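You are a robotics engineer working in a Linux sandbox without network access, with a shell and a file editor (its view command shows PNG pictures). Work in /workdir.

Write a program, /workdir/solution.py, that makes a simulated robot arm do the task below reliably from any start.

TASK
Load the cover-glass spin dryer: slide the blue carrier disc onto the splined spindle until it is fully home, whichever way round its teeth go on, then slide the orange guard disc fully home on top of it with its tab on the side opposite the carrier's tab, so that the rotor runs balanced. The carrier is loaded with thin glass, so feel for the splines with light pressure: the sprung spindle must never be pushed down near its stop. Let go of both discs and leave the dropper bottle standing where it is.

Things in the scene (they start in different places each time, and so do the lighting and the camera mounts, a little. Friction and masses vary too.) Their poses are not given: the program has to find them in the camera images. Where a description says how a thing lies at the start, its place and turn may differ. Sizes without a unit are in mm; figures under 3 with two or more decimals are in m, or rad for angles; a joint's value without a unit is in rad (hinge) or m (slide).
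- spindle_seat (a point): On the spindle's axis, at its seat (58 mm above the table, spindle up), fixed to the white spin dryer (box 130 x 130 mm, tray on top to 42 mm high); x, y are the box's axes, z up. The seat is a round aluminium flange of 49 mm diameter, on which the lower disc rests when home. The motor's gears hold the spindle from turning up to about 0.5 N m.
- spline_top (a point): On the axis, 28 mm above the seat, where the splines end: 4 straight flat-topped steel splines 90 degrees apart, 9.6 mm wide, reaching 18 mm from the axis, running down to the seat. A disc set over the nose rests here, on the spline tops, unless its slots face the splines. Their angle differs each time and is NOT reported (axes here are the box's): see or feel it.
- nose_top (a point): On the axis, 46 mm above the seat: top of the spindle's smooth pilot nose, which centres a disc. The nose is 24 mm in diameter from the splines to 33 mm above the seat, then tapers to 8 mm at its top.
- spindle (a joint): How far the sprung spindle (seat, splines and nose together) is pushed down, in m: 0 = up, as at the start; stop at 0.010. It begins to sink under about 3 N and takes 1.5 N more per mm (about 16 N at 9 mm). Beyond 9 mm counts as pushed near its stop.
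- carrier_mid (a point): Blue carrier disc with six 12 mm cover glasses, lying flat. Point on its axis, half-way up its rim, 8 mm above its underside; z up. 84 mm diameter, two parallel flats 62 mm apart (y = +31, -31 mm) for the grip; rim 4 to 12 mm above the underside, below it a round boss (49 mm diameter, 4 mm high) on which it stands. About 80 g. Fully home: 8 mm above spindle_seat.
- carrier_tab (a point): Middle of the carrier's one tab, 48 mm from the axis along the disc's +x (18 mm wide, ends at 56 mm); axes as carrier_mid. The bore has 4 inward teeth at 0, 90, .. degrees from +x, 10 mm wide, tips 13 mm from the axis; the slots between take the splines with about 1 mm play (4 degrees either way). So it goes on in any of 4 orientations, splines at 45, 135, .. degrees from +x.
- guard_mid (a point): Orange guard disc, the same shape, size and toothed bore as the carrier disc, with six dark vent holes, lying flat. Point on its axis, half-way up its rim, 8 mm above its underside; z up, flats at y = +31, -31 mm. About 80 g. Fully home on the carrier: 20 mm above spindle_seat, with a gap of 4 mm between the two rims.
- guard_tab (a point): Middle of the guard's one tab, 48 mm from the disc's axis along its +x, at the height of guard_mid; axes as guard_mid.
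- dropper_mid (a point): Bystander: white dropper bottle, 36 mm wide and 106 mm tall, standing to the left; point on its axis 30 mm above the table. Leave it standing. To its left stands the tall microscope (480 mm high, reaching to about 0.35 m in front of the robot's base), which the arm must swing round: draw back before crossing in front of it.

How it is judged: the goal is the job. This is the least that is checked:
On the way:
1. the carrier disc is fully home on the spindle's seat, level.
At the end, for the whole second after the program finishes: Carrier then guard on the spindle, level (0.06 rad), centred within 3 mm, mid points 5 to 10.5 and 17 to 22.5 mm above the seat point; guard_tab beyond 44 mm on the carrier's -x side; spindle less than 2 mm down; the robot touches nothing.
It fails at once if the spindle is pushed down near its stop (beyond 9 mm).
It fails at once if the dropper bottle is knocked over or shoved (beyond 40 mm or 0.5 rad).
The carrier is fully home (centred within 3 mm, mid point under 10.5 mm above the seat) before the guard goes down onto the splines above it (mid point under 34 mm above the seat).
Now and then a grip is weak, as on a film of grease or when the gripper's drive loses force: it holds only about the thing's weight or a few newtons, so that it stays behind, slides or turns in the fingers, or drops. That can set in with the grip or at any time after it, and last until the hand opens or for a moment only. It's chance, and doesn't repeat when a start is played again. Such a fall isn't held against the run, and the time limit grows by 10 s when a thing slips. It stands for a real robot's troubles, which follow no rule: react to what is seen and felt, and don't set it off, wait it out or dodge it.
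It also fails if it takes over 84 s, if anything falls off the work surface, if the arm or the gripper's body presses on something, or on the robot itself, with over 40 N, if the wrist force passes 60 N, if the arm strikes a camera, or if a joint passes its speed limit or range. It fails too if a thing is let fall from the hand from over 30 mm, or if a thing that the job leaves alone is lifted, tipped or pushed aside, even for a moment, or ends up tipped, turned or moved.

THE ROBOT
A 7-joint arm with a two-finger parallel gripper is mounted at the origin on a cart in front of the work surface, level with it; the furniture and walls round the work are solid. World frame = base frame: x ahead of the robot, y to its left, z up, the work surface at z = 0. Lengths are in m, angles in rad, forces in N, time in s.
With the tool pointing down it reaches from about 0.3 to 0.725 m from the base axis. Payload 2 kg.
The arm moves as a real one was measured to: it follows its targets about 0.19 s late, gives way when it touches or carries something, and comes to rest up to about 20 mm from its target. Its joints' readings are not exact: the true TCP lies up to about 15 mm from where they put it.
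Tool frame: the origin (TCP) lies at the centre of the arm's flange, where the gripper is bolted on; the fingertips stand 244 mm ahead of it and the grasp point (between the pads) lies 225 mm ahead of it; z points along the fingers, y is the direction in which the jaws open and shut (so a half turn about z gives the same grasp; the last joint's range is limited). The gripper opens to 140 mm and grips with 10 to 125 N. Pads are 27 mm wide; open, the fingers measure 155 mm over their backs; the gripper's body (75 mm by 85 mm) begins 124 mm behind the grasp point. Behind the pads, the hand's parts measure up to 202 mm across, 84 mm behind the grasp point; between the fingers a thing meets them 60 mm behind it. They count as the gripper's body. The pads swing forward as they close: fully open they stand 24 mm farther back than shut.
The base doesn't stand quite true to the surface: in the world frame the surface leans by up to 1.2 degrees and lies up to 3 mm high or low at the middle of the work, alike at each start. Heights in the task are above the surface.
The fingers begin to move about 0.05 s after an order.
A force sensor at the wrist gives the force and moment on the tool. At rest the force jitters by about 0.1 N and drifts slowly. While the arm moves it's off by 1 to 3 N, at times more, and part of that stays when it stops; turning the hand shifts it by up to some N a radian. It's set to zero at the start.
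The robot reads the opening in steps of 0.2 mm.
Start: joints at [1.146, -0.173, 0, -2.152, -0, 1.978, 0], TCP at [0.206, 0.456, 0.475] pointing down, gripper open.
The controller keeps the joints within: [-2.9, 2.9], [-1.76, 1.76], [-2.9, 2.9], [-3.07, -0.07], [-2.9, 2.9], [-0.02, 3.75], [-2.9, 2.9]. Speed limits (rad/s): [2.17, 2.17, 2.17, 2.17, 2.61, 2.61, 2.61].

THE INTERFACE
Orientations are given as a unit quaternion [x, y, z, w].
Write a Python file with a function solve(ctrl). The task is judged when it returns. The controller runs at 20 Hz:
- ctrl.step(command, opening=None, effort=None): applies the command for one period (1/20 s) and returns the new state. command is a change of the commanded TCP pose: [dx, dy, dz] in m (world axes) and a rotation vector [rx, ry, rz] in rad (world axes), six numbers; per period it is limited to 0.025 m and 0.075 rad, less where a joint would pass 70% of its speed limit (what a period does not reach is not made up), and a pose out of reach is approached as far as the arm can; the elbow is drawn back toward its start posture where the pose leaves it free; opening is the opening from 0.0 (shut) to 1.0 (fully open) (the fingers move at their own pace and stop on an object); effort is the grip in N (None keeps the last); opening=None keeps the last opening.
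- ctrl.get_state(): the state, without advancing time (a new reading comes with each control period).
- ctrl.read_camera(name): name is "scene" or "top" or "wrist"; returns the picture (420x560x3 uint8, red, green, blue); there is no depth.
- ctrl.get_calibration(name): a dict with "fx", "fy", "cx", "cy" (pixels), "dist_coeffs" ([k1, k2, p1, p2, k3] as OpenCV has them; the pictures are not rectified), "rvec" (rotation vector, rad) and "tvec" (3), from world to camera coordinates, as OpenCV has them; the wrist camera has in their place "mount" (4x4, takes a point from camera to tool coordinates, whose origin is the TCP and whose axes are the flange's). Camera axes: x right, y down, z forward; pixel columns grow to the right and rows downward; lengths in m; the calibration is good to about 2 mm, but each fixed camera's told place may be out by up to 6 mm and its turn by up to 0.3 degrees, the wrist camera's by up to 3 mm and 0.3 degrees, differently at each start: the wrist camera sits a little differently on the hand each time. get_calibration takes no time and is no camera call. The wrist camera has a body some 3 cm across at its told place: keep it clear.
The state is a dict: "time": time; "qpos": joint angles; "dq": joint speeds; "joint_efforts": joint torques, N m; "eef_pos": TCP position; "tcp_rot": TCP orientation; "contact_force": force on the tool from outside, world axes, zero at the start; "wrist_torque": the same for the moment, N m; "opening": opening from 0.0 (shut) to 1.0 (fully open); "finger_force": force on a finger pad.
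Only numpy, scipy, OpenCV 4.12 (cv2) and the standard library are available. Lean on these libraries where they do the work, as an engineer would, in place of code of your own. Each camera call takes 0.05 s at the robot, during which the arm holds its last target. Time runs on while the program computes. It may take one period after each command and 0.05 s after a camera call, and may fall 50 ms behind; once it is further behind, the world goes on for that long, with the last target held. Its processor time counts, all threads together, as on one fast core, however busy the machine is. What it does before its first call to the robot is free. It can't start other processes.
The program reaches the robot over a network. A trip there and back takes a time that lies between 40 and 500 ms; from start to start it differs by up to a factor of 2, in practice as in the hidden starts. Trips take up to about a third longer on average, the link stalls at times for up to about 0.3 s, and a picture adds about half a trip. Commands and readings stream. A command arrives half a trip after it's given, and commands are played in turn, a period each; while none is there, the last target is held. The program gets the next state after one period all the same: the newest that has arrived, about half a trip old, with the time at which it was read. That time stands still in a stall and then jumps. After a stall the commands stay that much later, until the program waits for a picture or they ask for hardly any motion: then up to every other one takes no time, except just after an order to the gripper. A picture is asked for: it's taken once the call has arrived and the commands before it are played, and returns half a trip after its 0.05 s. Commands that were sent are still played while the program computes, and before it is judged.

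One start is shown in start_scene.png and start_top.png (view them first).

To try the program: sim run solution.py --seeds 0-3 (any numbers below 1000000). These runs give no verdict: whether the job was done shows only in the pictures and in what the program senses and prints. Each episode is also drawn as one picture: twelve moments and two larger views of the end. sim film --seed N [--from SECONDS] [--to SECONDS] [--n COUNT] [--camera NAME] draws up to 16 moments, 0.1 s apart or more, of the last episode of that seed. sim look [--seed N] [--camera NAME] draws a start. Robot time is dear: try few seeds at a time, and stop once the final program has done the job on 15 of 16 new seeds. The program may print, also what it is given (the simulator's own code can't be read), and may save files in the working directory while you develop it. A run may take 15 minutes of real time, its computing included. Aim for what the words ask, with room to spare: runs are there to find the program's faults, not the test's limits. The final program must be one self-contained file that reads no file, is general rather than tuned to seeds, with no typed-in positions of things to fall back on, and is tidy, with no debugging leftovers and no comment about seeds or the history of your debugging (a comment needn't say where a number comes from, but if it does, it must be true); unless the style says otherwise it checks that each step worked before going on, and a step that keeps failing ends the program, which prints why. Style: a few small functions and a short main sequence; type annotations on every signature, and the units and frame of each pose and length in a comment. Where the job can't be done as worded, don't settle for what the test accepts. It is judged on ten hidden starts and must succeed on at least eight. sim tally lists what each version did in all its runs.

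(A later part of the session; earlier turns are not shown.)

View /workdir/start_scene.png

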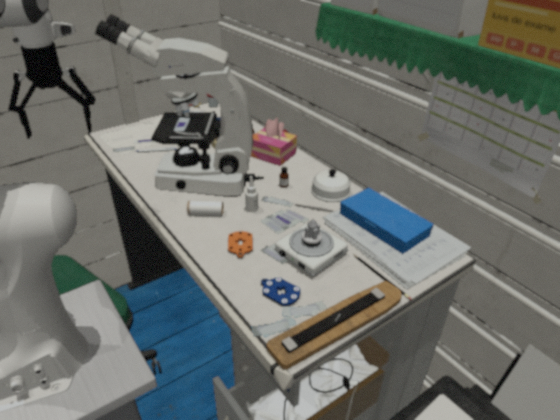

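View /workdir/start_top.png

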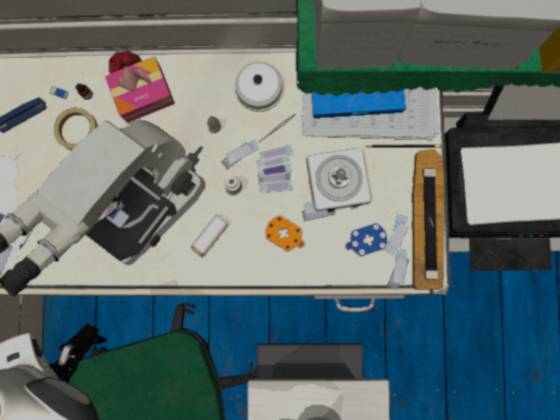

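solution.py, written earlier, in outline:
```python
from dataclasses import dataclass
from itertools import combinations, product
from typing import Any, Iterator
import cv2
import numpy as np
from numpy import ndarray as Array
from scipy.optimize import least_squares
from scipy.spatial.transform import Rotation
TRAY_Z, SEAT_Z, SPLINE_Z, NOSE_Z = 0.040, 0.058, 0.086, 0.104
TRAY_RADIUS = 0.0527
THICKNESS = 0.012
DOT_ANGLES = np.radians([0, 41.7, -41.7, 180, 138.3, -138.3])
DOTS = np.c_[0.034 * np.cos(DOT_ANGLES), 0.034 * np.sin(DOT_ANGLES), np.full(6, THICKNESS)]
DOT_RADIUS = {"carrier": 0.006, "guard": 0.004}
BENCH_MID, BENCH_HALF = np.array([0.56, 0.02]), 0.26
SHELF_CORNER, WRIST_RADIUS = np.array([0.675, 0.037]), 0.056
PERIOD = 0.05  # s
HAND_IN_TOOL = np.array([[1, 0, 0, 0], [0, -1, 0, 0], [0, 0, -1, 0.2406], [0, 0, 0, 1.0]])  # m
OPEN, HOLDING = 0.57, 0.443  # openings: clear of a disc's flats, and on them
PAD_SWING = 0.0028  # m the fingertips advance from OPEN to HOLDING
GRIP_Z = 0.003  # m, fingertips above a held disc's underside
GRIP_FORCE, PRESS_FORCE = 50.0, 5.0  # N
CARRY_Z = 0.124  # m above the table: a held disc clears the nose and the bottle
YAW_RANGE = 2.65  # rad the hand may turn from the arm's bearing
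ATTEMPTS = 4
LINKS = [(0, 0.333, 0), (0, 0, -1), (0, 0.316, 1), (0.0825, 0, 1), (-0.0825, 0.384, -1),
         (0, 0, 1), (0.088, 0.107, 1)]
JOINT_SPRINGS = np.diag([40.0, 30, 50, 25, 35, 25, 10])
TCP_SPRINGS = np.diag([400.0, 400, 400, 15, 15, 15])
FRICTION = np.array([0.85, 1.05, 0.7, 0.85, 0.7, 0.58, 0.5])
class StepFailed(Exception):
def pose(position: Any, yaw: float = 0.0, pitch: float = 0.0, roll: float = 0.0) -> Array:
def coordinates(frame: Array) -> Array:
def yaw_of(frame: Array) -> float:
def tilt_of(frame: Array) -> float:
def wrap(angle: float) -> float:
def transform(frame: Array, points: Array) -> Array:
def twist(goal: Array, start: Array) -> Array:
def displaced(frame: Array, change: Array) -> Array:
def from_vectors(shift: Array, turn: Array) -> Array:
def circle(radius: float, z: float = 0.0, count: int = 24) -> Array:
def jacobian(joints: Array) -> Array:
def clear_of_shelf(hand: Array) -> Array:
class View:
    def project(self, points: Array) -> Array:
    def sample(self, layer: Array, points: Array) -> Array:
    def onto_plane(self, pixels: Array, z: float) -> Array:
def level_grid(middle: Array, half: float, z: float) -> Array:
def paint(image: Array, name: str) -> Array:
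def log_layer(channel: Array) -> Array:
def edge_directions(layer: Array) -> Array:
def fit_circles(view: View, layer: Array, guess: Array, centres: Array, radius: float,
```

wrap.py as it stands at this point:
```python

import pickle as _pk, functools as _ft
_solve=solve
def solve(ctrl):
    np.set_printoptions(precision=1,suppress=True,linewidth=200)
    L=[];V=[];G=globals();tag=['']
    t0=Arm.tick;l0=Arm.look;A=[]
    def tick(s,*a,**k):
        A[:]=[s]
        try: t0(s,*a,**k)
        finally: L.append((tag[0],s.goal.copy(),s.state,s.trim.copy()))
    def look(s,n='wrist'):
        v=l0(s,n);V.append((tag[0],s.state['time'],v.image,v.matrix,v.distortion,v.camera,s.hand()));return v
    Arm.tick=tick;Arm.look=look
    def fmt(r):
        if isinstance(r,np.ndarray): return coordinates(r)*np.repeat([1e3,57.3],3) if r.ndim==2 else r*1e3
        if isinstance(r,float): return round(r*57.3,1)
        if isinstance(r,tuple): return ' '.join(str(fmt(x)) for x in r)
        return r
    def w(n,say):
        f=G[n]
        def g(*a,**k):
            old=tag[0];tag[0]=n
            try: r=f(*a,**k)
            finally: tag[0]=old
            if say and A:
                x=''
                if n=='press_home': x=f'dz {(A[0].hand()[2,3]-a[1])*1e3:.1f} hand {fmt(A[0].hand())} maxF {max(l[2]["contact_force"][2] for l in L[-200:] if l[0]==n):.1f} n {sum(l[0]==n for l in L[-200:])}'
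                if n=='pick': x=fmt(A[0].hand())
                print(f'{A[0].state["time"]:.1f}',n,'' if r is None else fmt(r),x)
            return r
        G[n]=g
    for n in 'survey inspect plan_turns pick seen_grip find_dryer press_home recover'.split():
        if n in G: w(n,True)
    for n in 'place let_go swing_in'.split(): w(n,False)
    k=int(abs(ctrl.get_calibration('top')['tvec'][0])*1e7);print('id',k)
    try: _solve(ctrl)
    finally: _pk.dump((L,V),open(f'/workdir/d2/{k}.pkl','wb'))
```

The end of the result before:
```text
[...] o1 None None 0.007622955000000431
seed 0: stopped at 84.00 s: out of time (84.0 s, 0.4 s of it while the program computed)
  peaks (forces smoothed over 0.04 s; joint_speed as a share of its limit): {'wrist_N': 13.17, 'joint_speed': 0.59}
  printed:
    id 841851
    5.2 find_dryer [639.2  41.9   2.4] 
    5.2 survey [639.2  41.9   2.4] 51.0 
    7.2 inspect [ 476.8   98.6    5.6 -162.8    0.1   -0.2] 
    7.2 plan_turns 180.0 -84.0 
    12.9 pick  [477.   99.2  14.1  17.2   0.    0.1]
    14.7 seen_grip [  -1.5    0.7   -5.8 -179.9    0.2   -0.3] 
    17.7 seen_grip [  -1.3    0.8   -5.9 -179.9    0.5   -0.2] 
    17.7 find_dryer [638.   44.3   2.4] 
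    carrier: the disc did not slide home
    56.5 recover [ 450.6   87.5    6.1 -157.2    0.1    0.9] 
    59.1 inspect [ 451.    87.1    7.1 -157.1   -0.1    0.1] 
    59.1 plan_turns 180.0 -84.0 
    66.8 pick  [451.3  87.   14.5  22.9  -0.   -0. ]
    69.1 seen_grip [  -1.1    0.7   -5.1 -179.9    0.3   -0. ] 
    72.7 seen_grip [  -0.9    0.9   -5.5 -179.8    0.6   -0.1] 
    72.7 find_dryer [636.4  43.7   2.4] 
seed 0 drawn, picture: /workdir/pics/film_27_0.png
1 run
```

```bash
cd /workdir; cat > v.py <<'E'
from solution import *
import pickle,sys
np.set_printoptions(precision=1,suppress=True,linewidth=220)
def sh(T): return None if T is None else coordinates(T)*np.repeat([1e3,57.3],3)
def load(k):
    L,V=pickle.load(open(f'/workdir/d2/{k}.pkl','rb'));return L,[(v[0],v[1],View(*v[2:6]),v[6]) for v in V]
def hand(st):
    T=pose(st['eef_pos']);T[:3,:3]=Rotation.from_quat(st['tcp_rot']).as_matrix();return T@HAND_IN_TOOL
def sheet(I,n=3):
    I=list(I);I+=[I[0]*0]*(-len(I)%n);cv2.imwrite('/workdir/m.png',np.vstack([np.hstack(I[k:k+n]) for k in range(0,len(I),n)])[...,::-1])
if __name__=='__main__':
    L,V=load(sys.argv[1]);a,b,n=map(float,sys.argv[2:5])
    for i,(t,g,st,tr) in enumerate(L):
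        if a<st['time']<b and i%int(n)==0: print(t[:6],f"{st['time']:.2f}",sh(g)[:4],sh(hand(st))-sh(g),st['contact_force'],st['wrist_torque']*100,round(st['opening']*140,1),round(st['finger_force']))
    sheet([v[2].image for v in V[1:10]])
E
python3 v.py 841851 7 26 3;python3 v.py 841851 26 44 15
```

View /workdir/m.png

View /workdir/pics/film_27_0.png

```text
pick 7.33 [473.   99.8 126.4  18.2] [-8.2  2.7  0.5  1.6  0.2  0.2] [ 1.7 -0.7 -0.1] [-4.6 -0.4 -1.5] 79.8 0
pick 7.45 [476.8  98.6 126.4  17.2] [-11.4   3.4   0.4   2.4   0.1   0.2] [ 1.3 -0.5 -0.4] [-1.4  4.1  0.4] 79.8 0
pick 7.62 [476.8  98.6 126.4  17.2] [-6.4 -0.2  0.8  1.1  0.   0.2] [ 1.8 -1.  -0.2] [-7.2 -1.9 -2. ] 79.8 0
pick 7.76 [476.8  98.6 126.4  17.2] [-2.5 -2.4  0.5  0.5  0.   0.2] [ 2.  -0.9 -0.1] [-8.5 -3.5 -1.9] 79.8 0
pick 7.92 [476.8  98.6 126.4  17.2] [-1.5 -2.2 -0.3  0.3  0.1  0.2] [ 1.8 -0.7 -0.1] [-7.4 -1.6 -2. ] 79.8 0
pick 8.06 [476.8  98.6 118.   17.2] [-1.7 -0.8  7.9  0.4  0.1  0.1] [ 1.9 -0.9 -0.2] [-5.8  0.1 -1.1] 79.8 0
pick 8.22 [476.8  98.6  97.3  17.2] [-1.7  0.6 28.3  0.4  0.1  0.1] [ 1.3 -0.9  0.5] [-4.   4.  -1.9] 79.8 0
pick 8.36 [476.8  98.6  71.   17.2] [-0.2  0.9 48.5  0.3 -0.2  0.1] [ 1.6 -1.9  1.3] [-6.3  0.8 -1.2] 79.8 0
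pick 8.52 [476.8  98.6  45.8  17.2] [ 0.2  0.2 53.3  0.3 -0.3 -0. ] [ 1.2 -0.9  0.7] [-6.7  2.1 -1.5] 79.8 0
pick 8.67 [476.8  98.6  28.5  17.2] [-0.5 -0.9 43.3  0.2 -0.2 -0.1] [ 1.5 -1.6 -0.6] [-6.1  3.2 -0.9] 79.8 0
pick 8.82 [476.8  98.6  24.6  17.2] [-1.5 -1.5 20.7  0.2  0.1 -0.2] [ 1.3 -0.7 -1.3] [-3.3  2.2 -0.5] 79.8 0
pick 8.97 [476.8  98.6  24.6  17.2] [-2.1 -2.   2.5  0.2  0.3 -0.2] [ 1.1 -1.9 -0.6] [-6.3  1.6 -0.9] 79.8 0
pick 9.11 [476.8  98.6  24.6  17.2] [-2.3 -2.  -3.4  0.2  0.4 -0.2] [ 1.2 -1.4 -0.8] [-4.9  0.5 -0.7] 79.8 0
pick 9.28 [476.8  98.6  24.6  17.2] [-1.6 -1.6 -3.1  0.2  0.3 -0.2] [ 1.5 -1.1  0.3] [-4.  -0.9 -1. ] 79.8 0
pick 9.42 [476.8  98.6  24.6  17.2] [-0.9 -1.5 -2.2  0.2  0.2 -0.3] [ 1.5 -1.3 -0.2] [-4.7  2.3 -0.9] 79.8 0
pick 9.57 [476.8  98.6  24.6  17.2] [ 0.  -1.4 -0.7  0.2  0.1 -0.2] [ 1.7 -1.3 -0.1] [-5.5  1.1 -1.1] 79.8 0
pick 9.72 [476.8  98.6  24.6  17.2] [ 0.5 -1.2  0.1  0.1 -0.  -0.2] [ 1.4 -1.6 -0.3] [-6.8  1.5 -1.4] 79.8 0
pick 9.87 [476.8  98.6  21.6  17.2] [ 0.6 -0.8  3.3  0.1 -0.1 -0.2] [ 1.5 -1.6 -0.3] [-6.3  2.7 -1.1] 79.8 0
pick 10.02 [476.8  98.6  18.6  17.2] [ 0.4 -0.2  6.3  0.1 -0.1 -0.1] [ 1.2 -1.6  0. ] [-6.7  3.  -1.2] 79.8 0
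pick 10.17 [476.8  98.6  15.6  17.2] [ 0.2  0.2  9.   0.  -0.1 -0.1] [ 1.4 -1.2  0.2] [-5.4  1.4 -1.7] 79.8 0
pick 10.31 [476.8  98.6  12.6  17.2] [ 0.2  0.  10.3 -0.  -0.  -0. ] [ 1.7 -1.6  0.1] [-5.3  0.4 -1.3] 79.8 0
pick 10.46 [476.8  98.6   9.6  17.2] [-0.  -0.6 10.  -0.1 -0.  -0. ] [ 1.8 -1.  -0.1] [-4.6  0.2 -1.1] 79.8 0
pick 10.62 [476.8  98.6   6.6  17.2] [-0.3 -0.8  9.5 -0.2  0.  -0. ] [ 1.7 -1.3  0.2] [-5.1  1.1 -1.3] 79.8 0
pick 10.77 [476.8  98.6   3.6  17.2] [-0.4 -0.2  9.4 -0.1  0.  -0. ] [ 1.4 -1.1  0.4] [-4.7  1.4 -1.6] 79.8 0
pick 10.92 [476.8  98.6   0.6  17.2] [-0.5  0.6  9.4 -0.1  0.  -0. ] [ 1.8 -1.   0.1] [-3.4  1.  -1. ] 79.8 0
pick 11.07 [476.8  98.6  -2.4  17.2] [-0.4  0.8  9.6 -0.1  0.  -0. ] [-1.7 -1.5 13.7] [ 46.  143.1  11.9] 79.8 8
pick 11.22 [476.8  98.6  13.   17.2] [-0.4  0.7 -5.7  0.   0.   0.1] [-0.5 -0.8  4.3] [21.8 68.   7.2] 79.8 2
pick 11.36 [476.8  98.6  13.   17.2] [-0.1  0.7 -5.4  0.  -0.   0.1] [ 1.  -1.2 -0.8] [-5.1  7.6 -1.9] 79.8 0
pick 11.52 [476.8  98.6  13.   17.2] [ 1.4  0.8 -1.9 -0.  -0.3  0.1] [ 1.6 -1.1 -0.3] [-5.4  1.5 -1.2] 79.8 0
pick 11.66 [476.8  98.6  13.   17.2] [ 2.   1.   0.4 -0.  -0.4  0.1] [ 1.6 -1.2  0.3] [-5.6  1.8 -0.7] 79.8 0
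pick 11.80 [476.8  98.6  13.   17.2] [ 1.9  1.   0.8 -0.  -0.4  0.1] [ 1.9 -1.   0. ] [-6.3  3.1 -1.3] 79.8 0
pick 11.97 [476.8  98.6  13.   17.2] [ 1.3  0.9  0.7 -0.  -0.3  0.1] [ 1.9 -1.  -0.3] [-5.7  1.3 -1.6] 79.8 0
pick 12.11 [476.8  98.6  13.   17.2] [ 0.8  0.8  0.5 -0.  -0.2  0.1] [ 2.  -1.2 -0.3] [-5.4  0.1 -1.6] 79.8 0
pick 12.27 [476.8  98.6  13.   17.2] [ 0.4  0.7  0.4 -0.  -0.2  0.1] [ 1.7 -1.2 -0.3] [-5.9  1.  -1.3] 79.8 0
pick 12.41 [476.8  98.6  13.   17.2] [ 0.1  0.6  0.3 -0.  -0.1  0.1] [ 1.5 -0.9 -0.3] [-5.   1.  -1.5] 79.8 0
pick 12.57 [476.8  98.6  13.   17.2] [ 0.8  0.8  2.1  0.  -0.1  0.1] [ 1.9 -0.3  0.3] [ 5.  -2.  -4.7] 59.1 52
pick 12.72 [476.8  98.6  13.   17.2] [ 0.8  0.8  1.9  0.  -0.1  0.1] [ 1.7 -0.8 -1.3] [-4.8 -0.5 -1.3] 59.1 52
pick 12.87 [476.8  98.6  13.   17.2] [0.2 0.6 1.1 0.  0.  0.1] [ 1.8 -1.  -1. ] [-4.4 -1.8 -2. ] 59.1 52
place 13.02 [476.8  98.6  26.4  17.2] [  0.1   0.6 -12.5  -0.    0.    0.1] [ 1.9 -0.9  0.7] [ 1.3  6.4 -1.5] 59.1 52
place 13.17 [476.8  98.6  57.6  17.2] [  0.    0.6 -43.4  -0.    0.    0.1] [ 1.9 -0.9 -1.2] [-4.3 -5.9 -1. ] 59.1 52
place 13.32 [476.8  98.6  93.3  17.2] [ -1.5   0.5 -70.7   0.    0.5   0.2] [ 1.2 -1.6 -2.8] [-7.1  2.6 -0.9] 59.1 52
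place 13.47 [476.8  98.6 120.1  17.2] [  0.7   1.6 -70.    0.    0.7   0.3] [ 1.1 -0.9 -1.9] [-5.2 -5.6 -1.5] 59.1 52
place 13.62 [476.8  98.6 126.4  17.2] [  3.3   3.  -37.7   0.1   0.4   0.4] [ 1.5 -0.7 -1.6] [-5.1 -6.5 -1.9] 59.1 52
place 13.76 [476.8  98.6 126.4  17.2] [ 3.6  3.1 -7.2  0.  -0.1  0.5] [ 1.8 -1.1  0.6] [-5.6 -3.3 -1.4] 59.1 52
place 13.93 [476.8  98.6 126.4  17.2] [ 2.   2.5  5.6 -0.  -0.4  0.5] [ 1.2 -1.3  0.2] [-7.2  3.1 -1.4] 59.1 52
place 14.07 [476.8  98.6 126.4  17.2] [-0.1  2.   4.1 -0.  -0.1  0.5] [ 1.6 -0.6 -0.9] [-6.7 -0.7 -1.7] 59.1 52
place 14.22 [476.8  98.6 126.4  17.2] [-2.2  1.3  1.3  0.1  0.2  0.5] [ 1.8 -1.1 -0.8] [-5.7 -5.2 -1.6] 59.1 52
place 14.36 [476.8  98.6 126.4  17.2] [-2.9  1.  -0.6  0.1  0.4  0.4] [ 1.6 -1.1 -1.1] [-5.6 -3.6 -1.3] 59.1 52
place 14.52 [476.8  98.6 126.4  17.2] [-3.2  0.5 -1.5  0.2  0.6  0.3] [ 1.6 -1.1 -1. ] [-6.  -3.1 -0.7] 59.1 52
place 14.86 [481.1  97.2 126.4  19.3] [-6.6  1.5 -1.4 -1.9  0.4  0.2] [ 1.6 -1.3 -1.1] [-6.  -2.5 -0.9] 59.1 52
place 15.02 [492.7  93.2 126.6  24.9] [-17.8   5.1  -1.5  -7.4   0.4   0.2] [ 1.1 -1.2 -1.3] [-4.6  0.5 -3.1] 59.1 52
place 15.17 [510.   87.4 126.9  33.3] [-30.7   9.4  -1.  -13.    0.2   0.2] [ 0.3 -0.4 -1.1] [-2.9  7.2 -1.7] 59.1 52
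place 15.32 [531.1  80.2 127.3  43.4] [-40.   12.7  -0.  -17.4  -0.2   0.1] [ 0.3 -0.6 -1.2] [-1.9  8.1 -1.7] 59.1 52
place 15.47 [554.3  72.4 127.7  54.6] [-45.4  14.    0.4 -20.2  -0.5  -0.1] [ 0.5 -0.3 -1.1] [-3.2  5.9 -1.8] 59.1 52
place 15.61 [577.8  64.5 128.1  66. ] [-49.2  14.2   0.3 -22.2  -0.4  -0.2] [ 1.4 -0.2 -0.7] [-2.1  1.4 -0.8] 59.1 52
place 15.77 [599.8  57.  128.5  76.6] [-48.2  12.6  -0.1 -21.7  -0.2  -0.3] [ 0.3 -0.  -1.1] [-1.9  3.  -0.7] 59.1 52
place 15.92 [618.6  50.7 128.8  85.7] [-44.3  10.   -0.4 -19.7   0.   -0.3] [ 0.6  0.7 -1.7] [-0.6 -0.5 -0.6] 59.1 52
place 16.05 [632.3  46.  129.   92.3] [-38.7   6.7  -0.7 -17.2   0.2  -0.2] [-0.5 -0.6 -0.9] [-6.2 -0.5  0.3] 59.1 52
place 16.22 [639.3  43.7 129.1  95.7] [-23.9   3.2  -1.8 -10.7   0.2  -0.4] [-0.1 -0.2 -0.8] [ -2.4 -13.1   1.3] 59.1 52
place 16.35 [639.8  43.5 129.1  95.9] [-12.6   0.8  -3.1  -5.2   0.3  -1.1] [-1.1 -0.5 -0.9] [-4.2 -0.1  2. ] 59.1 52
place 16.50 [639.8  43.5 129.1  95.9] [-5.4 -0.7 -3.9 -1.8  0.5 -1.8] [-0.9  0.2 -1.2] [-2.5  3.8  1.2] 59.1 52
place 16.67 [639.8  43.5 129.1  95.9] [-4.1 -0.5 -3.5 -0.7  0.6 -2. ] [-1.6  0.4 -0.9] [-0.3 10.5  0.1] 59.1 52
place 16.82 [639.8  43.5 129.1  95.9] [-3.9  0.1 -3.4 -0.5  0.6 -2. ] [-1.5  0.2 -1.2] [-0.8 10.7  0.7] 59.1 52
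place 16.96 [639.8  43.5 129.1  95.9] [-3.8  0.5 -3.3 -0.3  0.7 -2. ] [-1.6 -0.  -1.2] [-0.6 11.6  1.1] 59.1 52
place 17.12 [639.8  43.5 129.1  95.9] [-2.9  0.3 -3.1 -0.3  0.8 -2.1] [-1.5  0.1 -0.7] [-0.4 11.4  0.8] 59.1 52
place 17.27 [639.8  43.5 129.1  95.9] [-2.   0.2 -2.8 -0.2  0.8 -2.3] [-1.6  0.  -1.1] [-0.9 12.2  0.4] 59.1 52
place 17.42 [639.8  43.5 129.1  95.9] [-1.2 -0.1 -2.5 -0.2  0.8 -2.4] [-1.6 -0.3 -1.4] [-2.  13.2  0.9] 59.1 52
place 17.84 [639.4  44.3 125.3  95.9] [ 0.4 -1.   2.5 -0.1  0.7 -2.7] [-1.9  0.1 -1.3] [-0.6 14.1  0.7] 59.1 52
place 18.00 [638.7  45.7 118.3  95.9] [ 1.2 -2.5  9.6 -0.1  0.6 -2.7] [-1.7  0.1 -1.2] [ 0.2 14.7  0. ] 59.1 52
place 18.15 [638.7  45.7 118.3  95.9] [ 0.8 -2.6  7.7  0.2  0.8 -2.7] [-1.6 -0.  -0.9] [-1.4 13.1  0.3] 59.1 52
place 18.30 [638.7  45.7 118.3  95.9] [ 0.2 -1.7  2.6  0.3  0.8 -2.5] [-0.9 -0.2 -1.1] [ 1.2 12.4  0.5] 59.1 52
place 18.38 [638.7  45.7 118.3  95.9] [ 0.1 -1.5  1.   0.3  0.9 -2.4] [-1.5 -0.  -1. ] [ 0.5 12.7  0.1] 59.1 52
place 18.59 [638.7  45.7 118.3  95.9] [ 0.3 -1.5  0.2  0.3  0.9 -2.4] [-1.5 -0.2 -0.5] [ 0.5 13.   0.4] 59.1 52
place 18.75 [638.7  45.7 118.3  95.9] [ 0.4 -1.5  0.3  0.3  0.9 -2.4] [-1.5 -0.2 -0.8] [-0.4 12.1  0. ] 59.1 52
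place 18.91 [638.7  45.7 118.3  95.9] [ 0.5 -1.4  0.3  0.3  0.9 -2.4] [-1.2 -0.3 -0.8] [-0.6 12.5  0.5] 59.1 52
place 19.05 [638.7  45.7 118.3  95.9] [ 0.7 -1.4  0.3  0.2  0.8 -2.5] [-1.1 -0.5 -0.8] [-0.8 11.7  0.2] 59.1 52
place 19.20 [638.7  45.7 118.3  95.9] [ 0.8 -1.2  0.4  0.1  0.8 -2.5] [-1.3 -0.3 -0.8] [-0.2 12.2  0.8] 59.1 52
place 19.34 [638.7  45.7 118.3  95.9] [ 0.8 -0.9  0.4  0.   0.8 -2.5] [-1.5 -0.1 -1.1] [-0.3 12.6  0.3] 59.1 52
place 19.51 [638.7  45.7 118.3  95.9] [ 0.9 -0.5  0.4 -0.   0.8 -2.5] [-1.3 -0.3 -1. ] [-0.9 12.1  0.6] 59.1 52
press_ 19.65 [638.7  45.7 119.3  95.9] [ 0.8 -0.2 -0.7 -0.1  0.8 -2.5] [-1.3  0.1 -0.8] [ 1.5 12.4  0.8] 59.1 52
press_ 19.79 [638.7  45.7 122.1  95.9] [ 0.7 -0.  -3.8 -0.1  0.8 -2.5] [-1.4  0.2 -0.8] [ 1.2 12.   0.1] 59.1 52
press_ 19.95 [638.7  45.7 125.1  95.9] [ 0.7 -0.1 -6.7 -0.1  0.8 -2.5] [-1.5 -0.1 -0.9] [ 0.5 12.7  0.8] 59.1 52
press_ 20.11 [638.7  45.7 128.   95.9] [ 1.2  0.  -8.1 -0.1  0.8 -2.7] [-1.1 -0.1 -1. ] [ 1.4 13.  -0.4] 59.1 52
press_ 20.25 [638.7  45.7 130.9  95.9] [ 2.   0.1 -8.4 -0.1  0.8 -2.9] [-1.5  0.1 -1.2] [ 0.5 13.1  0.3] 59.1 52
press_ 20.40 [638.7  45.7 133.9  95.9] [ 2.1  0.1 -8.4 -0.1  0.8 -3. ] [-1.5 -0.2 -1. ] [-0.1 14.   0.2] 59.1 52
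press_ 20.55 [638.7  45.7 136.9  95.9] [ 1.8  0.2 -8.3 -0.1  0.8 -3. ] [-1.2 -0.2 -1.4] [-0.6 12.5  0.3] 59.1 52
press_ 20.70 [638.7  45.7 139.9  95.9] [ 1.3  0.2 -8.2 -0.1  0.8 -2.9] [-1.1  0.2 -1.5] [ 1.1 13.1  0.4] 59.1 52
press_ 20.85 [638.7  45.7 142.9  95.9] [ 0.9  0.2 -8.3 -0.1  0.8 -2.8] [-1.5 -0.1 -0.7] [ 0.1 13.7  0.4] 59.1 52
press_ 20.99 [638.7  45.7 145.8  95.9] [ 0.6  0.1 -8.4 -0.1  0.8 -2.7] [-1.6 -0.1 -1.1] [ 0.6 14.5  0.2] 59.1 52
press_ 21.15 [638.7  45.7 148.8  95.9] [ 0.3  0.1 -8.3 -0.1  0.8 -2.6] [-1.3  0.2 -1. ] [ 0.6 13.1 -0.2] 59.1 52
press_ 21.30 [638.7  45.7 151.7  95.9] [ 0.2  0.1 -8.2 -0.1  0.8 -2.6] [-1.8  0.7 -1.2] [ 1.3 14.4  0. ] 59.1 52
press_ 21.46 [638.7  45.7 154.6  95.9] [ 0.1  0.1 -8.  -0.1  0.8 -2.5] [-1.6  0.6 -1.4] [ 2.2 12.7 -0.2] 59.1 52
press_ 21.60 [638.7  45.7 157.6  95.9] [ 0.1  0.2 -8.2 -0.1  0.8 -2.5] [-1.1  0.1 -1.3] [ 1.2 11.7 -0.1] 59.1 52
press_ 21.75 [638.7  45.7 160.6  95.9] [ 0.1  0.1 -8.3 -0.1  0.8 -2.5] [-1.3  0.9 -1.4] [ 2.1 11.  -0.3] 59.1 52
press_ 21.90 [638.7  45.7 163.6  95.9] [ 0.1  0.1 -8.3 -0.1  0.8 -2.5] [-1.5  0.1 -0.9] [ 0.8 11.5  0.7] 59.1 52
press_ 22.05 [638.7  45.7 166.5  95.9] [ 0.1  0.1 -8.3 -0.1  0.8 -2.5] [-1.7  0.2 -0.9] [ 1.4 13.1  0.7] 59.1 52
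press_ 22.15 [638.7  45.7 169.4  95.9] [ 0.1  0.2 -9.2 -0.1  0.8 -2.5] [-1.6  0.2 -1.3] [ 0.9 12.1  0.1] 59.1 52
press_ 22.35 [638.7  45.7 172.4  95.9] [ 0.1  0.2 -8.2 -0.1  0.8 -2.5] [-1.5  0.5 -1.2] [ 1.2 12.1 -0.2] 59.1 52
press_ 22.50 [638.7  45.7 175.4  95.9] [ 0.2  0.2 -8.9 -0.1  0.8 -2.5] [-1.4  0.3 -1. ] [ 1.3 12.   0.4] 59.1 52
press_ 22.65 [638.7  45.7 178.4  95.9] [  0.    0.2 -10.5  -0.1   0.8  -2.5] [-1.6 -0.1 -1.3] [ 0.4 12.2 -0. ] 59.1 52
press_ 22.80 [638.7  45.7 181.4  95.9] [  0.1   0.2 -11.2  -0.1   0.8  -2.5] [-1.3  0.4 -1.4] [ 1.9 11.6 -0.7] 59.1 52
press_ 22.95 [638.7  45.7 184.4  95.9] [  0.1   0.2 -11.   -0.2   0.8  -2.5] [-1.6  0.3 -1.1] [ 1.3 12.1  0.4] 59.1 52
press_ 23.10 [638.7  45.7 187.3  95.9] [  0.1   0.2 -10.7  -0.2   0.8  -2.5] [-1.6  0.  -1. ] [-1.3 12.2  0.5] 59.1 52
press_ 23.24 [638.7  45.7 190.3  95.9] [  0.1   0.3 -10.8  -0.2   0.8  -2.5] [-1.8  0.1 -0.9] [ 1.  13.4 -0.2] 59.1 52
press_ 23.39 [638.7  45.7 193.2  95.9] [  0.1   0.3 -10.8  -0.2   0.8  -2.5] [-1.6  0.2 -1.3] [ 1.5 12.8 -0.5] 59.1 52
press_ 23.55 [638.7  45.7 196.2  95.9] [  0.1   0.3 -10.7  -0.2   0.8  -2.5] [-1.2  0.2 -1. ] [ 0.4 11.8  0. ] 59.1 52
press_ 23.70 [638.7  45.7 199.2  95.9] [  0.    0.2 -10.7  -0.2   0.8  -2.5] [-1.9 -0.2 -0.8] [ 0.1 12.3  0.5] 59.1 52
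press_ 23.81 [638.7  45.7 202.2  95.9] [  0.    0.2 -11.5  -0.2   0.8  -2.5] [-1.4  0.1 -1.2] [-0.1 13.   0.3] 59.1 52
press_ 23.99 [638.7  45.7 205.2  95.9] [  0.    0.2 -10.9  -0.1   0.8  -2.5] [-1.6  0.1 -1.4] [ 0.2 12.2  0.7] 59.1 52
press_ 24.06 [638.7  45.7 208.2  95.9] [  0.    0.2 -12.5  -0.1   0.8  -2.5] [-1.4  0.  -1.8] [-0.4 11.4  0.1] 59.1 52
press_ 24.30 [638.7  45.7 211.2  95.9] [  0.    0.1 -10.7  -0.1   0.9  -2.5] [-1.2 -0.2 -1.2] [ 0.1 11.9  0.3] 59.1 52
press_ 24.45 [638.7  45.7 214.1  95.9] [  0.1   0.1 -10.8  -0.1   0.9  -2.5] [-1.7 -0.4 -0.9] [-0.5 12.4  1. ] 59.1 52
press_ 24.59 [638.7  45.7 217.1  95.9] [  0.1   0.1 -11.5  -0.1   0.9  -2.5] [-1.5  0.4 -0.6] [ 1.8 12.9 -0.6] 59.1 52
press_ 24.75 [638.7  45.7 219.9  95.9] [  0.1   0.1 -11.5  -0.1   0.9  -2.5] [-2.1  0.2 -1.2] [ 1.6 13.8  0.1] 59.1 52
press_ 24.90 [638.7  45.7 222.9  95.9] [  0.1   0.2 -11.5  -0.1   0.9  -2.5] [-1.8  0.1 -1.2] [ 0.6 13.8  0.7] 59.1 52
press_ 25.05 [638.7  45.7 225.9  95.9] [  0.    0.2 -11.4  -0.1   0.9  -2.5] [-1.4 -0.1 -1.3] [ 0.4 12.3 -0.1] 59.1 52
press_ 25.20 [638.7  45.7 228.9  95.9] [  0.    0.2 -11.5  -0.1   0.9  -2.5] [-1.5  0.1 -1.3] [ 1.  13.2 -0.4] 59.1 52
press_ 25.36 [638.7  45.7 231.9  95.9] [  0.    0.2 -11.4  -0.1   0.9  -2.5] [-1.5  0.2 -1.3] [ 0.8 12.   0.3] 59.1 52
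press_ 25.50 [638.7  45.7 234.9  95.9] [  0.    0.2 -11.5  -0.1   0.9  -2.5] [-1.4  0.2 -1. ] [ 0.7 12.9  0.6] 59.1 52
press_ 25.65 [638.7  45.7 237.9  95.9] [  0.1   0.2 -11.5  -0.1   0.9  -2.5] [-1.4  0.  -1.1] [ 0.2 12.1  0.4] 59.1 52
press_ 25.78 [638.7  45.7 240.7  95.9] [  0.1   0.1 -11.6  -0.1   0.9  -2.5] [-1.5  0.3 -0.7] [ 0.7 13.7 -0.2] 59.1 52
press_ 25.78 [638.7  45.7 243.5  95.9] [  0.1   0.1 -14.4  -0.1   0.9  -2.5] [-1.5  0.3 -0.7] [ 0.7 13.7 -0.2] 59.1 52
press_ 26.09 [638.7  45.7 246.3  95.9] [  0.1   0.1 -11.   -0.1   0.9  -2.5] [-1.4 -0.2 -0.8] [ 0.4 12.3 -0. ] 59.1 52
press_ 26.85 [638.7  45.7 261.3  95.9] [  0.   -0.  -11.5   0.    0.9  -2.5] [-2.  -0.2 -1.2] [-0.9 12.6  0.4] 59.1 52
press_ 27.59 [638.7  45.7 276.2  95.9] [  0.1  -0.1 -11.5  -0.    0.9  -2.5] [-1.6  0.5 -0.9] [ 0.8 12.3  0. ] 59.1 52
press_ 28.35 [638.7  45.7 291.1  95.9] [  0.1  -0.2 -11.2  -0.    0.9  -2.5] [-1.4  0.1 -1.1] [ 1.2 11.8  0.4] 59.1 52
press_ 29.10 [638.7  45.7 305.6  95.9] [  0.   -0.1 -11.6  -0.1   0.9  -2.5] [-1.4 -0.1 -1. ] [-0.5 12.6  0.7] 59.1 52
press_ 29.85 [638.7  45.7 320.5  95.9] [ -0.6  -0.2 -11.3  -0.1   0.9  -2.5] [-1.2  0.6 -1.3] [ 1.4 12.1  0.3] 59.1 52
press_ 30.60 [638.7  45.7 335.3  95.9] [ -1.4  -0.4 -10.    0.    0.9  -2.6] [-1.3 -0.1 -0.9] [ 1.  12.3  0.4] 59.1 52
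press_ 31.35 [638.7  45.7 349.8  95.9] [ -0.1  -0.3 -10.1  -0.    1.   -2.5] [-1.3 -0.  -1.2] [ 0.3 11.   0.4] 59.1 52
press_ 32.09 [638.7  45.7 364.6  95.9] [  0.6  -0.3 -10.2  -0.1   1.   -2.5] [-1.4  0.2 -1.3] [ 0.6 12.1  0.7] 59.1 52
press_ 32.85 [638.7  45.7 379.3  95.9] [ 0.2 -0.3 -9.9 -0.1  1.  -2.5] [-2.2 -0.1 -1. ] [ 1.5 14.9  0.7] 59.1 52
press_ 33.60 [638.7  45.7 393.9  95.9] [-0.1 -0.4 -9.9  0.   1.  -2.5] [-1.2 -0.1 -1.4] [-0.  12.4  0.5] 59.1 52
press_ 34.35 [638.7  45.7 408.7  95.9] [ 0.  -0.3 -9.6 -0.   1.  -2.5] [-0.9 -0.1 -1.2] [ 0.3 10.6  0.1] 59.1 52
press_ 35.10 [638.7  45.7 423.4  95.9] [ 0.   0.4 -9.4 -0.1  0.9 -2.5] [-1.1  0.  -1.1] [ 0.8 11.3  0.4] 59.1 52
press_ 35.85 [638.7  45.7 438.3  95.9] [-0.   0.5 -9.3  0.   0.9 -2.5] [-2.   0.1 -1. ] [ 0.6 14.6  0.9] 59.1 52
press_ 36.61 [638.7  45.7 452.7  95.9] [-0.1  0.8 -8.7 -0.   1.  -2.4] [-1.6  0.2 -1.3] [ 0.9 13.2  0.2] 59.1 52
press_ 37.34 [638.7  45.7 467.4  95.9] [-0.8  0.6 -8.3 -0.   0.9 -2.3] [-1.3 -0.1 -0.9] [-1.4 11.5  0.8] 59.1 52
press_ 38.10 [638.7  45.7 481.9  95.9] [  0.5   0.4 -10.4  -0.    0.9  -2.8] [-1.5 -0.  -0.6] [ 0.6 14.   0.4] 59.1 52
press_ 38.84 [638.7  45.7 496.7  95.9] [ -1.7  -1.1 -17.4  -0.1   0.9  -3.4] [-1.5 -0.  -1.2] [-0.8 16.2 -0. ] 59.1 52
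press_ 39.60 [638.7  45.7 511.6  95.9] [ -7.2  -1.4 -27.6  -0.1   0.9  -3.2] [-1.4  0.5 -0.9] [ 1.3 15.6  0.3] 59.1 52
press_ 40.36 [638.7  45.7 526.4  95.9] [-14.1  -1.3 -36.3  -0.    0.8  -3.1] [-1.3  0.2 -1.1] [ 0.4 14.6 -0. ] 59.1 52
press_ 41.09 [638.7  45.7 541.   95.9] [-20.5  -1.6 -44.7  -0.    0.8  -3. ] [-1.7 -0.  -0.7] [ 0.1 15.3  0.4] 59.1 52
recove 41.85 [638.7  45.7 550.9  95.9] [-26.5  -1.5 -48.5  -0.    0.7  -3.1] [-1.9  0.1 -1.3] [-0.5 14.2  0.5] 59.1 52
recove 42.60 [638.7  45.7 550.9  95.9] [-29.5  -0.3 -46.1   0.1   0.7  -3. ] [-1.3 -0.3 -1.1] [-1.3 13.9  0.2] 59.1 52
recove 43.36 [638.7  45.7 550.9  95.9] [-30.9   0.6 -46.5   0.2   0.7  -2.8] [-1.2  0.2 -1. ] [-0.  13.3  0.1] 59.1 52
```

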